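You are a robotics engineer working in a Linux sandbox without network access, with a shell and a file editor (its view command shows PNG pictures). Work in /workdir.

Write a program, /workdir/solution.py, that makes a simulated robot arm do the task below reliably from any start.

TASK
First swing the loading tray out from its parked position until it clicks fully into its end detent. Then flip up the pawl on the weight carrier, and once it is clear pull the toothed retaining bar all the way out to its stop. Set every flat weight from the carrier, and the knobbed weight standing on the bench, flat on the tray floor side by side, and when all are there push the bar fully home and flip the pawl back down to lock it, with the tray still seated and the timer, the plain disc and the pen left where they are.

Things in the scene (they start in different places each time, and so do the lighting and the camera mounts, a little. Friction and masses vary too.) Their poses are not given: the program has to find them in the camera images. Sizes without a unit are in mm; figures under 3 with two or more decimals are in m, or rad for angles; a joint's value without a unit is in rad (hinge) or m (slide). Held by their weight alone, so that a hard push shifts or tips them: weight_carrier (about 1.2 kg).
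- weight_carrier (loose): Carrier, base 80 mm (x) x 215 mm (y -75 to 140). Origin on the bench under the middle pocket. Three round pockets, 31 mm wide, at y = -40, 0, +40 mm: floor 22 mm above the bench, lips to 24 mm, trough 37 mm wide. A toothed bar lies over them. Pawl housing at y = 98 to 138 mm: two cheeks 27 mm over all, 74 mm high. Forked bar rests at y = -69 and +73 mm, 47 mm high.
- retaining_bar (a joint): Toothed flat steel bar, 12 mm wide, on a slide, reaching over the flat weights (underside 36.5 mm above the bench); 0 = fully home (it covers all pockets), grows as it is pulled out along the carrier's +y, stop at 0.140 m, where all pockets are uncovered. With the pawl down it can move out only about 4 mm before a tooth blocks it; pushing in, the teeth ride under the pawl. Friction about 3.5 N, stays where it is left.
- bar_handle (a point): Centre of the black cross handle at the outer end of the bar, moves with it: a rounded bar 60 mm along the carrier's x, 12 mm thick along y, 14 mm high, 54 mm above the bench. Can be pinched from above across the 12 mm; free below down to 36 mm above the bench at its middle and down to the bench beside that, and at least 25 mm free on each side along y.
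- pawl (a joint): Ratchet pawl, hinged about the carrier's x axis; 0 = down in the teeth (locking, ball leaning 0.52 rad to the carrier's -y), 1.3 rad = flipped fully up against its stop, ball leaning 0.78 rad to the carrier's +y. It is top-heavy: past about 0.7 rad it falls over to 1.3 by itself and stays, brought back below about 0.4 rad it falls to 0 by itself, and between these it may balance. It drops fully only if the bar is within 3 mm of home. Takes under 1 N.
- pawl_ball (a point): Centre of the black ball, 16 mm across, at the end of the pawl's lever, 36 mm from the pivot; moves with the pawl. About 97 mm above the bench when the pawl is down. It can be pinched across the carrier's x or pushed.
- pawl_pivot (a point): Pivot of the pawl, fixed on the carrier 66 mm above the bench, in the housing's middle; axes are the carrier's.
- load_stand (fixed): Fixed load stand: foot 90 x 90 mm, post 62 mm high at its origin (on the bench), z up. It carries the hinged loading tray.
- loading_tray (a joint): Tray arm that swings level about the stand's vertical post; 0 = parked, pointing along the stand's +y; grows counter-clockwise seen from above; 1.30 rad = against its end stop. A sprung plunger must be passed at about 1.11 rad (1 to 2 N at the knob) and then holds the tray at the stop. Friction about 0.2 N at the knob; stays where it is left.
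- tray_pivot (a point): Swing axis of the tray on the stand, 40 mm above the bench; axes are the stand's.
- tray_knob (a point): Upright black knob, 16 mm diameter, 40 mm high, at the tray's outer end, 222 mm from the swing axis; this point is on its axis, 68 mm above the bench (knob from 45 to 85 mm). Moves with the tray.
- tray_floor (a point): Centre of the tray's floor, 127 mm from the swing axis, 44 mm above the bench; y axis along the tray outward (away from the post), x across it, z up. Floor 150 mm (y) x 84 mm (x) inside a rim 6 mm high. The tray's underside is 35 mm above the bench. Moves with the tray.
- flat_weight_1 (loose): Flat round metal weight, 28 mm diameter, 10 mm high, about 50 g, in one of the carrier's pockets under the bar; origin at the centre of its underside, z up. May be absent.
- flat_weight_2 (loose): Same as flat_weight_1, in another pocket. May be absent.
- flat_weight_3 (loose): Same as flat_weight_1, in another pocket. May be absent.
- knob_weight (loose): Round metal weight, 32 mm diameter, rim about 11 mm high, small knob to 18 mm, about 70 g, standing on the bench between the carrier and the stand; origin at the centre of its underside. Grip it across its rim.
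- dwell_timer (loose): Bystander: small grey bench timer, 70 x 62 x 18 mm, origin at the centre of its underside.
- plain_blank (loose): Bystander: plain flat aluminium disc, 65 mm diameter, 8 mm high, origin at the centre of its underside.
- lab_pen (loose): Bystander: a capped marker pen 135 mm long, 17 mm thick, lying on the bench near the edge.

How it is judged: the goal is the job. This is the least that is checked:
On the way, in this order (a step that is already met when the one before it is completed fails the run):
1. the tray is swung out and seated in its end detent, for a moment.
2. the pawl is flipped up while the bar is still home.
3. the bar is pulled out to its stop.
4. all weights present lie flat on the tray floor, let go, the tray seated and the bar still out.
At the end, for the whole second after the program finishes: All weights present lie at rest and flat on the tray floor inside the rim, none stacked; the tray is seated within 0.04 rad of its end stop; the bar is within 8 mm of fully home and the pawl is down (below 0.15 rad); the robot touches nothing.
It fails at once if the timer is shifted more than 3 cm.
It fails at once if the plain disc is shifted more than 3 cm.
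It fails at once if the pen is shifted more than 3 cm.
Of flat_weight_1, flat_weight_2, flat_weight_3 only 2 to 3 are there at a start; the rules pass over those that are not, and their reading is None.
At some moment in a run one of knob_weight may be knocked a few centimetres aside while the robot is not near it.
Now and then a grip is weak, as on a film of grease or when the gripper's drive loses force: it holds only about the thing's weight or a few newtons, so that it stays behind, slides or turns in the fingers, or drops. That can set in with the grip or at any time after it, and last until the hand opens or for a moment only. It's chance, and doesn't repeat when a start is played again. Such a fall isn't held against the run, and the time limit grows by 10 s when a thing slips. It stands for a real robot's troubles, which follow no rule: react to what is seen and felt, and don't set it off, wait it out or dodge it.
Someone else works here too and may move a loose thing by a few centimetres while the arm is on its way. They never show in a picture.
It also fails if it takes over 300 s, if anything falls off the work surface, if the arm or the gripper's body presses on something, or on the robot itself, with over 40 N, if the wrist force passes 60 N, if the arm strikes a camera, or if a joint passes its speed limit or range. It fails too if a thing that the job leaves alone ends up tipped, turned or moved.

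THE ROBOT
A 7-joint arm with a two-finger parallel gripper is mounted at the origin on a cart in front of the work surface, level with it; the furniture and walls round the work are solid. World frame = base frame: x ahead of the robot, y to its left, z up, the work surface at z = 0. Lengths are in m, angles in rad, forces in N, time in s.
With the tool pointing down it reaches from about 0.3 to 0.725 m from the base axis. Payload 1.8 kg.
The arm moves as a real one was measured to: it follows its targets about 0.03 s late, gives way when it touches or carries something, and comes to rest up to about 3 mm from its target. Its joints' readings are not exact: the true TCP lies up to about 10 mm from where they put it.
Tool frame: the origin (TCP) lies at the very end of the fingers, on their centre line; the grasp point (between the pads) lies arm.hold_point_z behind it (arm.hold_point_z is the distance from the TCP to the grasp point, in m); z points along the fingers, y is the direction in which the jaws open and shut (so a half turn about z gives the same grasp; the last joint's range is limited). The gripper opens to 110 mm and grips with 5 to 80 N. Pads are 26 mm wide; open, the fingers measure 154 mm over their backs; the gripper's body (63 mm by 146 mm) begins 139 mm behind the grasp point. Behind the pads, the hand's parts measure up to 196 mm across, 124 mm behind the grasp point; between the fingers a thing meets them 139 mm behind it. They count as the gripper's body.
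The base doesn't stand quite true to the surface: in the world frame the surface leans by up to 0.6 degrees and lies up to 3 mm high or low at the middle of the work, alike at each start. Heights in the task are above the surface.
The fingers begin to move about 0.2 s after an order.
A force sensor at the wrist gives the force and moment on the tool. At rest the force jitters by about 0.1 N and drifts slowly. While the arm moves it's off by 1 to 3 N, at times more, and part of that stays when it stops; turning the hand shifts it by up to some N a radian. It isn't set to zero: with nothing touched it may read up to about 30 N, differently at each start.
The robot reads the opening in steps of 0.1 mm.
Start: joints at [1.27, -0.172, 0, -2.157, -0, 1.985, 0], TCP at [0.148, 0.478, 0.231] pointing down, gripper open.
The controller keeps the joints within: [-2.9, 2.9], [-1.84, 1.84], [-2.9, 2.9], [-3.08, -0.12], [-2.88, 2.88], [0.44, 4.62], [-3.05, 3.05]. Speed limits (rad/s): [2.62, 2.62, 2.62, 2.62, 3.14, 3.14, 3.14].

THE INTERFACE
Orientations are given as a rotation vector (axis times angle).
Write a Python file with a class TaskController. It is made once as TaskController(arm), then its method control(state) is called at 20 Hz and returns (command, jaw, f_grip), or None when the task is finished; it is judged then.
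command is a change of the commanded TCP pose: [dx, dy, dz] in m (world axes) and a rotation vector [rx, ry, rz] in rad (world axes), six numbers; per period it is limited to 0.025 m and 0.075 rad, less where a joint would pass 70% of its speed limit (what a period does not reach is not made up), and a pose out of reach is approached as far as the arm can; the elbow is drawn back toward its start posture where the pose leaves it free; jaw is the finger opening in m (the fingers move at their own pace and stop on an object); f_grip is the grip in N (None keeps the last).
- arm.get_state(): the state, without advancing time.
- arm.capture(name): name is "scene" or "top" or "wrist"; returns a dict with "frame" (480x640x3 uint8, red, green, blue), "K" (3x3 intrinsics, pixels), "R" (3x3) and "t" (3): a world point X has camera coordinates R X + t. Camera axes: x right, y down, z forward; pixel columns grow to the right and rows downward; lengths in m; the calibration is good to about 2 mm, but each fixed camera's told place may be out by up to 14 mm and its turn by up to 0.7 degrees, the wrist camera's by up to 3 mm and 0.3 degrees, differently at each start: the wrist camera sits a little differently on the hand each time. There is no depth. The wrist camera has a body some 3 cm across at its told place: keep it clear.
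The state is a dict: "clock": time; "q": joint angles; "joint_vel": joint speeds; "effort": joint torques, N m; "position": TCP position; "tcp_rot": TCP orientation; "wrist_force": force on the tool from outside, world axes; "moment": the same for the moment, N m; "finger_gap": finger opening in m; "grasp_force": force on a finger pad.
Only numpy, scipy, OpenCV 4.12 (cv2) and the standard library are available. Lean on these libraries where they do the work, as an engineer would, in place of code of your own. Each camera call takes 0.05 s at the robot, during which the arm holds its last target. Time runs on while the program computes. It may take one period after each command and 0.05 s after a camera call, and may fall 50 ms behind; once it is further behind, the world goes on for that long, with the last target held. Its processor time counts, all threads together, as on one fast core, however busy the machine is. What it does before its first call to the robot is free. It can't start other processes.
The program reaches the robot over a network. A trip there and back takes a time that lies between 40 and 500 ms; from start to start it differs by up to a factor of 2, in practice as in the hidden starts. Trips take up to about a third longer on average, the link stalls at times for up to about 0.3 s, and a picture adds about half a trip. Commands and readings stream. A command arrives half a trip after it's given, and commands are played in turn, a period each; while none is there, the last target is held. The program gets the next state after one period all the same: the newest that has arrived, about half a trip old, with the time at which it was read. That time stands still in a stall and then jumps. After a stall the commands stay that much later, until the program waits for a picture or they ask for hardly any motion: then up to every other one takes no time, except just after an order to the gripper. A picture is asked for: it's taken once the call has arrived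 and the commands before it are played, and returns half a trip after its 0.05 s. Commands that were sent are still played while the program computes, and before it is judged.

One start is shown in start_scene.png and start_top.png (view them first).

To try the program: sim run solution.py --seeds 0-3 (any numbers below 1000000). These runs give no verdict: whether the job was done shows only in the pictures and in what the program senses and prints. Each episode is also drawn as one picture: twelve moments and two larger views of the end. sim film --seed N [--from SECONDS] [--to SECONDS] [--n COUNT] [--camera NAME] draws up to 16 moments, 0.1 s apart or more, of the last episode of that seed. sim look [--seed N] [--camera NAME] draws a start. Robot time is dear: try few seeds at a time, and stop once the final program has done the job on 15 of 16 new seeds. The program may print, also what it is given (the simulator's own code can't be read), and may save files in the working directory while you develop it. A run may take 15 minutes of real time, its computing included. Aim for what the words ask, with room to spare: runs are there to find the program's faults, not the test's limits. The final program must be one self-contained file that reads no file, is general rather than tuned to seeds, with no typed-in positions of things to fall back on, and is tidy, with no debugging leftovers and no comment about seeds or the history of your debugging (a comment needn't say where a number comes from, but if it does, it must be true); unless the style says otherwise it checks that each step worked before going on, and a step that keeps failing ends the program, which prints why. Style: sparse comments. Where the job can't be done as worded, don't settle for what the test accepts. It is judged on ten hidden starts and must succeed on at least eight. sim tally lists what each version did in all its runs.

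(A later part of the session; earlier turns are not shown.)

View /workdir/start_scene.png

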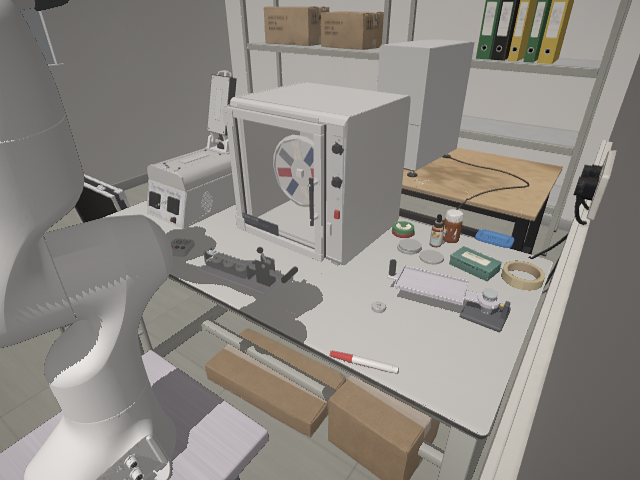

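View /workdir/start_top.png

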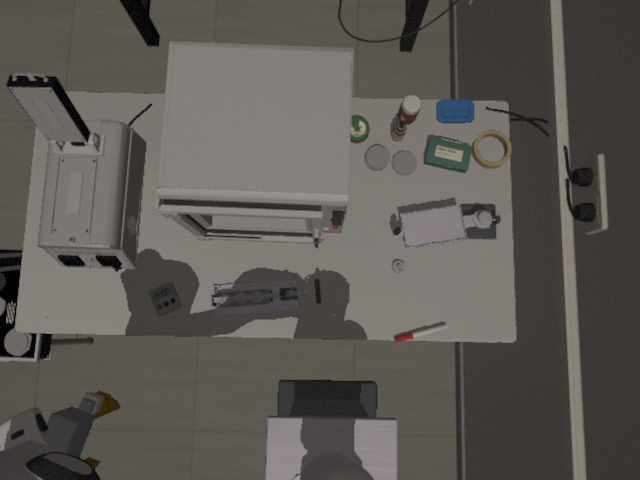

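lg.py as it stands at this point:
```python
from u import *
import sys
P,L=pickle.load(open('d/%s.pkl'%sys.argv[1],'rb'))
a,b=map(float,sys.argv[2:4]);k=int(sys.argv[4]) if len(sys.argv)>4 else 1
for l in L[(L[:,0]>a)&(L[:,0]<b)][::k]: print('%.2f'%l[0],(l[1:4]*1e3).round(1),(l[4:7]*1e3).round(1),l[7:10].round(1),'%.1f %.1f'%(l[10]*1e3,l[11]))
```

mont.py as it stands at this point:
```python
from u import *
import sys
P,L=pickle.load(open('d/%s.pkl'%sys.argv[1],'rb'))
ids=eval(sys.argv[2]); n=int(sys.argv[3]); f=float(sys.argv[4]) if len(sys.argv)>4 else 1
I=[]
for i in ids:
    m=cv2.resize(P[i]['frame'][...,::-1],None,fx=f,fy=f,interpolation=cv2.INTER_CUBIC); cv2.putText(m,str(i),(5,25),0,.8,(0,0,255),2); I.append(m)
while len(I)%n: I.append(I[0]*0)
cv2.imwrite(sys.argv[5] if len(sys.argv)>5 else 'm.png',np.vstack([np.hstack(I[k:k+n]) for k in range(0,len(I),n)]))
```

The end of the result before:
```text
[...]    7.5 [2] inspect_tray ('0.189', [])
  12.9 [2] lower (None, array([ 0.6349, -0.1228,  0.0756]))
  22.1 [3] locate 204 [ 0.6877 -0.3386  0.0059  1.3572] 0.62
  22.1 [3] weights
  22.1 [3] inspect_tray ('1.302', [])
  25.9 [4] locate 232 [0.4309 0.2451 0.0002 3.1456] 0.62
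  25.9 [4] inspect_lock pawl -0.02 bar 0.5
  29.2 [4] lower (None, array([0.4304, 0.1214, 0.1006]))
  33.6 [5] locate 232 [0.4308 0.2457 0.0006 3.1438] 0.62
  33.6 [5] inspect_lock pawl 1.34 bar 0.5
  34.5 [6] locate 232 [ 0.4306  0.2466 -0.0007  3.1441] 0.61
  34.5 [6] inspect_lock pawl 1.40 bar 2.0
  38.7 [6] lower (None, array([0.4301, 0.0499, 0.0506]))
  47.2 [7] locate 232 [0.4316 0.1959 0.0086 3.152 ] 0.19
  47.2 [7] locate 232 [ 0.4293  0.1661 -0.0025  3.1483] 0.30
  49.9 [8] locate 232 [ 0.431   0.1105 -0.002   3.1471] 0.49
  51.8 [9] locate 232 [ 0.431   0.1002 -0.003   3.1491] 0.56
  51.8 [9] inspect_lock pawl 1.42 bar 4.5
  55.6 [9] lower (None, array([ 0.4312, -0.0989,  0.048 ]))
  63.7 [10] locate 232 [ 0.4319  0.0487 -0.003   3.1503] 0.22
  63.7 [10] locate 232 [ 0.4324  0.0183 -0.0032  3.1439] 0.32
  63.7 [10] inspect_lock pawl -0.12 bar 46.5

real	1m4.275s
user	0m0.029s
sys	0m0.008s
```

```bash
cd /workdir; python3 lg.py r6931 11.5 20 5; echo; python3 lg.py r6931 28.3 32.3 3;echo; python3 lg.py r6931 37.5 45 2; python3 mont.py r6931 'range(5,11)' 3
```

View /workdir/m.png

```text
11.53 [ 634.5 -123.3  105. ] [ 635.  -122.8  104.8] [11.6 -1.6  8.4] 45.0 0.0
11.78 [ 634.8 -122.6  104.9] [ 635.  -122.8  104.8] [11.5 -2.3  8.5] 45.0 0.0
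12.03 [ 634.7 -122.8  104.9] [ 635.  -122.8  101.4] [11.8 -2.2  8.8] 45.0 0.0
12.28 [ 634.7 -122.9   98.5] [ 635.  -122.8   92.7] [11.  -1.9  8.9] 45.0 0.0
12.53 [ 634.9 -122.8   89.7] [ 635.  -122.8   84. ] [10.2 -2.3  8.2] 45.0 0.0
12.78 [ 634.8 -122.9   80.7] [ 635.  -122.8   75.3] [10.9 -1.7  8.5] 45.0 0.0
13.03 [ 634.8 -122.8   72.4] [ 635.  -122.8   71.8] [11.7 -2.2  8.4] 45.0 0.0
13.28 [ 635.2 -122.9   71.5] [ 635.  -122.8   71.8] [11.5 -1.9  8.4] 27.9 0.0
13.53 [ 635.1 -122.9   71.6] [ 634.3 -122.9   71.8] [11.2 -1.9  8.6] 20.0 0.0
13.78 [ 634.  -123.8   71.4] [ 627.4 -124.8   71.8] [11.3 -2.3  7.9] 20.0 0.0
14.03 [ 624.3 -126.8   71.2] [ 614.2 -129.1   71.8] [10.7 -1.7  8.4] 20.0 0.1
14.28 [ 608.8 -132.2   71.1] [ 596.3 -136.3   71.8] [11.6 -2.4  8.5] 20.0 0.1
14.53 [ 589.4 -141.    71.2] [ 575.6 -147.1   71.8] [11.  -2.7  8.2] 20.0 0.1
14.78 [ 568.  -153.5   71.2] [ 554.1 -161.7   71.8] [11.1 -1.8  7.4] 20.0 0.1
15.03 [ 546.5 -169.6   71.2] [ 533.4 -179.6   71.8] [11.9 -0.7  8.7] 20.0 0.1
15.28 [ 526.8 -188.4   71.2] [ 515.  -199.9   71.8] [11.5 -1.6  8.8] 20.0 0.1
15.53 [ 509.7 -209.4   71.1] [ 500.  -221.2   71.8] [11.6 -0.1  8.9] 20.0 0.1
15.78 [ 497.5 -228.3   70.9] [ 488.8 -241.6   71.8] [12.  -3.5  8.9] 20.0 0.8
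16.03 [ 486.4 -249.5   70.9] [ 481.2 -259.3   71.8] [12.7 -0.6  7.9] 20.0 0.1
16.28 [ 479.3 -265.4   71.5] [ 476.6 -272.5   71.8] [12.4  0.1  8.9] 20.0 0.3
16.53 [ 475.2 -276.    72.4] [ 474.6 -279.4   71.8] [11.1 -0.3  8.3] 20.0 0.1
16.78 [ 474.2 -279.9   72.2] [ 474.5 -280.    71.8] [11.4  0.2  8.6] 20.0 0.0
17.03 [ 474.1 -280.1   72.2] [ 474.5 -280.    71.8] [11.5  0.1  8.4] 20.0 0.0
17.28 [ 473.7 -281.3   72.2] [ 473.5 -283.8   71.8] [11.5 -0.2  8.5] 20.0 0.0
17.52 [ 472.9 -284.9   72.2] [ 472.6 -287.6   71.8] [11.6 -0.2  9.4] 20.0 0.0
17.78 [ 472.  -288.7   72.2] [ 471.7 -291.3   71.8] [11.1  0.   8.6] 20.0 0.0
18.03 [ 471.2 -292.5   72.2] [ 470.9 -295.1   71.8] [11.3  0.2  8.2] 20.0 0.0
18.28 [ 470.9 -294.7   72.1] [ 470.2 -299.    71.8] [11.7 -1.5  8.4] 20.0 0.8
18.53 [ 470.9 -295.5   72. ] [ 469.7 -302.    71.8] [10.8 -4.9  7.3] 20.0 2.7
18.78 [ 471.  -295.7   72. ] [ 469.7 -302.    71.8] [10.7 -6.6  7.6] 20.0 3.4
19.03 [ 468.8 -303.9   72.2] [ 469.7 -302.    71.8] [11.2  0.7  8.8] 44.6 0.0
19.28 [ 470.5 -303.2   73.7] [ 469.7 -302.    96.9] [11.4  0.2 10.9] 45.0 0.0
19.53 [ 470.9 -304.1  113.3] [ 469.7 -302.   128.6] [10.5  0.9  7.7] 45.0 0.0
19.78 [ 470.  -303.3  131.9] [ 472.4 -303.4  130.2] [11.4  0.5  8.1] 45.0 0.0

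28.31 [431.8 121.8 113.6] [431.2 122.3 109.9] [8.4 0.6 9.5] 56.0 0.0
28.42 [431.8 121.8 113.6] [431.2 122.3 104.9] [8.3 0.4 9.2] 56.0 0.0
28.42 [431.8 121.8 113.6] [431.2 122.3 104.9] [8.3 0.4 9.2] 56.0 0.0
28.76 [430.4 121.4 107.6] [431.2 122.3 101.6] [8.5 0.3 9.2] 56.0 0.0
28.91 [430.8 121.5 104.6] [431.2 122.3  96.6] [8.5 0.5 9.8] 56.0 0.0
29.06 [430.9 121.5 104.7] [431.2 122.3  91.6] [8.6 0.3 8.6] 56.0 0.0
29.21 [430.4 121.4 100.6] [431.2 122.3  88.3] [8.6 1.6 9. ] 56.0 0.0
29.36 [430.6 121.4  94.1] [431.2 122.3  88.3] [8.5 0.9 9.2] 56.0 0.0
29.51 [430.7 121.4  89.9] [431.2 122.3  88.3] [ 8.3 -0.2  9.6] 56.0 0.0
29.66 [430.7 121.5  88. ] [431.2 122.3  88.3] [8.7 0.5 9.6] 56.0 0.0
29.81 [430.8 121.5  88.2] [431.2 120.6  88.3] [8.8 0.2 9.4] 56.0 0.0
29.96 [430.9 121.5  88.2] [431.2 115.4  88.3] [8.8 0.3 9.5] 56.0 0.0
30.11 [430.9 121.5  88.2] [431.2 110.2  88.3] [8.6 0.3 9.5] 56.0 0.0
30.15 [430.9 121.3  88.2] [431.2 108.5  88.3] [ 8.2 -0.1  9.2] 56.0 0.0
30.41 [431.8 112.1  87.9] [431.2 105.   88.3] [9.6 0.3 9.1] 56.0 0.4
30.56 [432.1 109.1  89. ] [431.2  99.9  88.3] [8.6 0.4 8.1] 56.0 0.4
30.71 [431.6 107.9  88.6] [431.2  94.7  88.3] [ 8.6 -0.9  8.7] 56.0 0.3
30.86 [431.7 103.   88.2] [431.2  89.5  88.3] [ 8.3 -0.4  8.9] 56.0 0.2
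31.01 [431.5  96.8  88.2] [431.2  84.3  88.3] [8.7 0.2 9.4] 56.0 0.0
31.16 [431.4  92.2  88.2] [431.2  79.2  88.3] [ 8.7 -0.1  9.4] 56.0 0.0
31.31 [431.5  86.7  88.1] [431.2  77.5  88.3] [ 9.3 -0.2 10. ] 56.0 0.0
31.46 [431.5  81.6  88.1] [431.2  77.5  88.3] [8.2 0.  8.8] 56.0 0.0
31.61 [431.5  76.8  88.2] [431.2  77.5  88.3] [8.6 1.  9. ] 56.0 0.1
31.75 [431.6  76.6  88.2] [431.2  77.5  89.6] [ 8.6 -0.1  9.1] 56.0 0.1
31.91 [432.1  76.8  89.4] [431.2  77.5 104.1] [ 8.8  0.7 11.2] 56.0 0.0
32.06 [433.   76.9 104.9] [431.2  77.5 121.3] [ 8.5 -0.9  9.5] 56.0 0.0
32.21 [432.5  76.9 126.4] [430.6  78.8 126.3] [8.9 0.7 7.6] 56.0 0.0

37.52 [431.2  49.5  77.8] [431.   49.5  77.5] [8.9 3.3 8.3] 28.1 0.0
37.62 [431.2  49.5  77.8] [431.   49.5  77.5] [8.9 3.3 8.5] 28.1 0.0
37.72 [431.2  49.6  77.8] [431.   49.5  77.5] [8.8 3.2 8.4] 28.1 0.0
37.82 [431.1  49.6  77.9] [431.   49.5  74.2] [8.8 3.2 8.3] 28.1 0.0
37.92 [430.4  49.9  76.8] [431.   49.5  70.9] [8.5 3.  7.3] 28.1 0.0
38.02 [429.7  49.9  72.9] [431.   49.5  67.5] [8.1 2.5 8.4] 28.1 0.0
38.12 [430.   49.7  68.5] [431.   49.5  64.2] [8.4 3.4 8.4] 28.1 0.0
38.22 [430.1  49.9  65.3] [431.   49.5  60.9] [8.9 3.4 8. ] 28.1 0.0
38.32 [430.2  49.9  62.5] [431.   49.5  57.5] [9.2 2.3 8.1] 28.1 0.0
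38.42 [430.   49.8  59.2] [431.   49.5  54.2] [8.5 3.4 7.8] 28.1 0.0
38.52 [430.   49.8  55.6] [431.   49.5  50.9] [8.6 3.  8.3] 28.1 0.0
38.62 [430.1  49.9  52.2] [431.   49.5  47.5] [8.2 3.1 8.8] 28.1 0.0
38.72 [430.1  49.9  49. ] [431.   49.5  47.5] [9.  3.  8.9] 28.1 0.0
38.82 [430.2  49.8  47.1] [431.   49.5  47.5] [8.9 2.9 9. ] 28.1 0.2
38.92 [430.3  49.8  47.2] [431.   49.5  47.5] [8.9 2.9 8.3] 28.1 0.1
39.01 [430.4  49.7  47.2] [431.   49.5  47.5] [8.9 3.  8.4] 28.1 0.1
39.12 [430.4  49.7  47.2] [431.   49.5  47.5] [8.8 2.8 8.6] 28.1 0.1
39.22 [430.4  49.7  47.2] [431.   49.5  47.5] [8.6 2.7 8.6] 28.1 0.1
39.32 [430.4  49.7  47.2] [431.   49.5  47.5] [8.7 2.8 8.5] 27.5 0.1
39.42 [430.7  51.3  47.8] [431.   49.5  47.5] [7.8 1.1 6.6] 18.5 1.4
39.52 [430.8  51.7  48. ] [431.   49.5  47.5] [7.8 0.3 7.4] 17.2 1.7
39.62 [430.7  51.8  48. ] [431.   49.4  47.5] [8.8 0.2 6.9] 17.1 1.7
39.72 [430.7  51.7  48. ] [431.   48.1  47.5] [ 8.5 -0.1  7.1] 17.1 1.8
39.81 [430.7  51.5  48. ] [431.   45.8  47.5] [ 8.2 -0.7  7.6] 17.1 2.0
39.92 [430.7  50.2  48.1] [431.   42.3  47.5] [ 9.3 -1.4  8.2] 17.1 2.0
40.02 [430.9  46.9  48.1] [431.   38.   47.5] [ 8.8 -0.7  9. ] 17.1 1.7
40.12 [430.8  42.6  48.2] [431.   32.8  47.5] [8.4 0.2 9.4] 17.1 1.5
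40.22 [430.5  37.9  48.2] [431.   27.   47.5] [ 8.4 -0.2  9.2] 17.1 1.5
40.32 [430.5  32.2  48.1] [431.   20.5  47.5] [ 8.7 -0.7 10.1] 17.1 1.5
40.42 [430.7  25.7  48.1] [431.   13.5  47.5] [8.7 0.1 9.4] 17.1 1.4
40.52 [430.7  18.6  48. ] [431.1   6.1  47.5] [9.4 0.4 8.9] 17.1 1.4
40.62 [430.6  11.2  48. ] [431.1  -1.6  47.5] [ 8.8  0.  10.1] 17.1 1.4
40.72 [430.7   3.6  47.9] [431.1  -9.5  47.5] [8.9 1.3 8.9] 17.1 1.3
40.82 [430.7  -4.3  47.9] [431.1 -17.4  47.5] [8.6 0.1 9.6] 17.1 1.3
40.92 [430.7 -12.4  47.8] [431.1 -25.4  47.5] [ 9.2  0.4 10.1] 17.1 1.3
41.02 [430.7 -20.4  47.8] [431.1 -33.2  47.5] [ 8.9  0.9 10.2] 17.1 1.3
41.12 [430.7 -28.2  47.7] [431.1 -40.7  47.5] [ 8.  -0.  10.1] 17.1 1.2
41.22 [430.7 -35.8  47.7] [431.2 -47.9  47.5] [8.4 0.7 9.5] 17.1 1.2
41.32 [430.7 -43.1  47.6] [431.2 -54.7  47.5] [ 9.6  0.3 10.6] 17.1 1.2
41.42 [430.8 -50.   47.6] [431.2 -60.9  47.5] [ 9.6  1.2 11. ] 17.1 1.2
41.52 [430.8 -56.3  47.5] [431.2 -66.4  47.5] [ 8.5  0.9 10.5] 17.1 1.1
41.62 [430.8 -62.   47.5] [431.2 -71.2  47.5] [ 9.   1.4 10.5] 17.1 1.1
41.72 [430.8 -67.   47.5] [431.2 -75.1  47.5] [ 8.9  1.1 10.2] 17.1 1.2
41.82 [430.8 -71.1  47.5] [431.2 -78.   47.5] [ 8.3  1.3 10.6] 17.1 1.1
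41.92 [430.7 -74.5  47.5] [431.2 -79.8  47.5] [8.7 1.9 9.6] 17.1 1.1
42.02 [430.7 -76.7  47.5] [431.2 -80.5  47.5] [ 9.   1.3 10.7] 17.1 1.0
42.12 [430.7 -77.5  47.5] [431.2 -81.4  47.5] [ 8.9  1.2 10.5] 17.1 1.1
42.22 [430.7 -77.6  47.4] [431.2 -82.4  47.5] [ 9.1  0.3 10.7] 17.1 1.2
42.32 [430.7 -78.3  47.4] [431.2 -83.4  47.5] [ 9.   1.  10.4] 17.1 1.2
42.42 [430.7 -79.7  47.4] [431.2 -84.4  47.5] [ 8.6  1.  10.6] 17.1 1.1
42.52 [430.7 -81.   47.4] [431.2 -85.3  47.5] [ 8.7  1.  10. ] 17.1 1.1
42.62 [430.7 -81.7  47.4] [431.2 -86.3  47.5] [ 8.9  0.7 10.2] 17.1 1.2
42.72 [430.7 -82.5  47.4] [431.2 -87.3  47.5] [ 9.   0.7 10.3] 17.1 1.2
42.82 [430.7 -83.6  47.4] [431.2 -88.3  47.5] [ 9.5  0.3 10.9] 17.1 1.2
42.92 [430.7 -84.7  47.4] [431.2 -89.2  47.5] [ 8.7  0.8 10.5] 17.1 1.1
43.02 [430.7 -85.6  47.4] [431.2 -90.2  47.5] [ 8.7  0.6 10.3] 17.1 1.1
43.12 [430.7 -86.5  47.4] [431.2 -91.2  47.5] [ 8.6  0.7 10.2] 17.1 1.2
43.22 [430.7 -87.5  47.4] [431.2 -92.2  47.5] [ 8.8  0.6 10.1] 17.1 1.1
43.32 [430.7 -88.5  47.4] [431.2 -93.1  47.5] [ 8.7  0.8 10. ] 17.1 1.1
43.42 [430.7 -89.5  47.4] [431.2 -94.1  47.5] [ 8.7  0.7 10.7] 17.1 1.1
43.52 [430.7 -90.4  47.4] [431.2 -95.1  47.5] [ 8.7  0.6 10.5] 17.1 1.1
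43.62 [430.7 -91.4  47.4] [431.2 -96.1  47.5] [ 9.   0.6 10.5] 17.1 1.1
43.72 [430.7 -92.4  47.4] [431.2 -97.   47.5] [ 8.3  0.9 10.5] 17.1 1.1
43.82 [430.7 -93.4  47.3] [431.2 -98.   47.5] [ 8.9  0.5 10.4] 17.1 1.1
43.88 [430.7 -93.9  47.3] [431.2 -99.   47.5] [ 9.   1.1 10.3] 17.1 1.1
44.02 [430.7 -95.   47.3] [431.2 -99.5  47.5] [ 8.7  1.5 10.1] 17.1 1.1
44.12 [430.8 -95.   47.3] [ 431.2 -100.5   47.5] [ 8.9  0.8 10.4] 17.1 1.2
44.22 [430.7 -95.4  47.3] [ 431.2 -100.5   47.5] [ 9.2  0.8 10.7] 17.1 1.2
44.32 [430.7 -96.4  47.3] [ 431.2 -100.5   47.5] [ 8.6  0.7 10.7] 17.1 1.1
44.42 [430.7 -97.4  47.3] [ 431.2 -100.5   47.5] [ 8.3  1.2 10.4] 17.1 1.1
44.52 [430.8 -97.5  47.3] [ 431.2 -100.5   47.5] [ 8.8  1.2 10. ] 17.1 0.9
44.62 [431.1 -98.8  47.7] [ 431.2 -100.5   47.5] [9.  3.5 8.3] 26.1 0.0
44.71 [ 431.3 -100.    48. ] [ 431.2 -100.5   49.1] [8.6 3.4 8.5] 27.8 0.0
44.82 [431.4 -99.6  48. ] [ 431.2 -100.5   59.8] [8.6 2.7 8.7] 27.9 0.0
44.92 [431.5 -99.2  48. ] [ 431.2 -100.5   77. ] [8.6 2.6 8.9] 28.1 0.0
```

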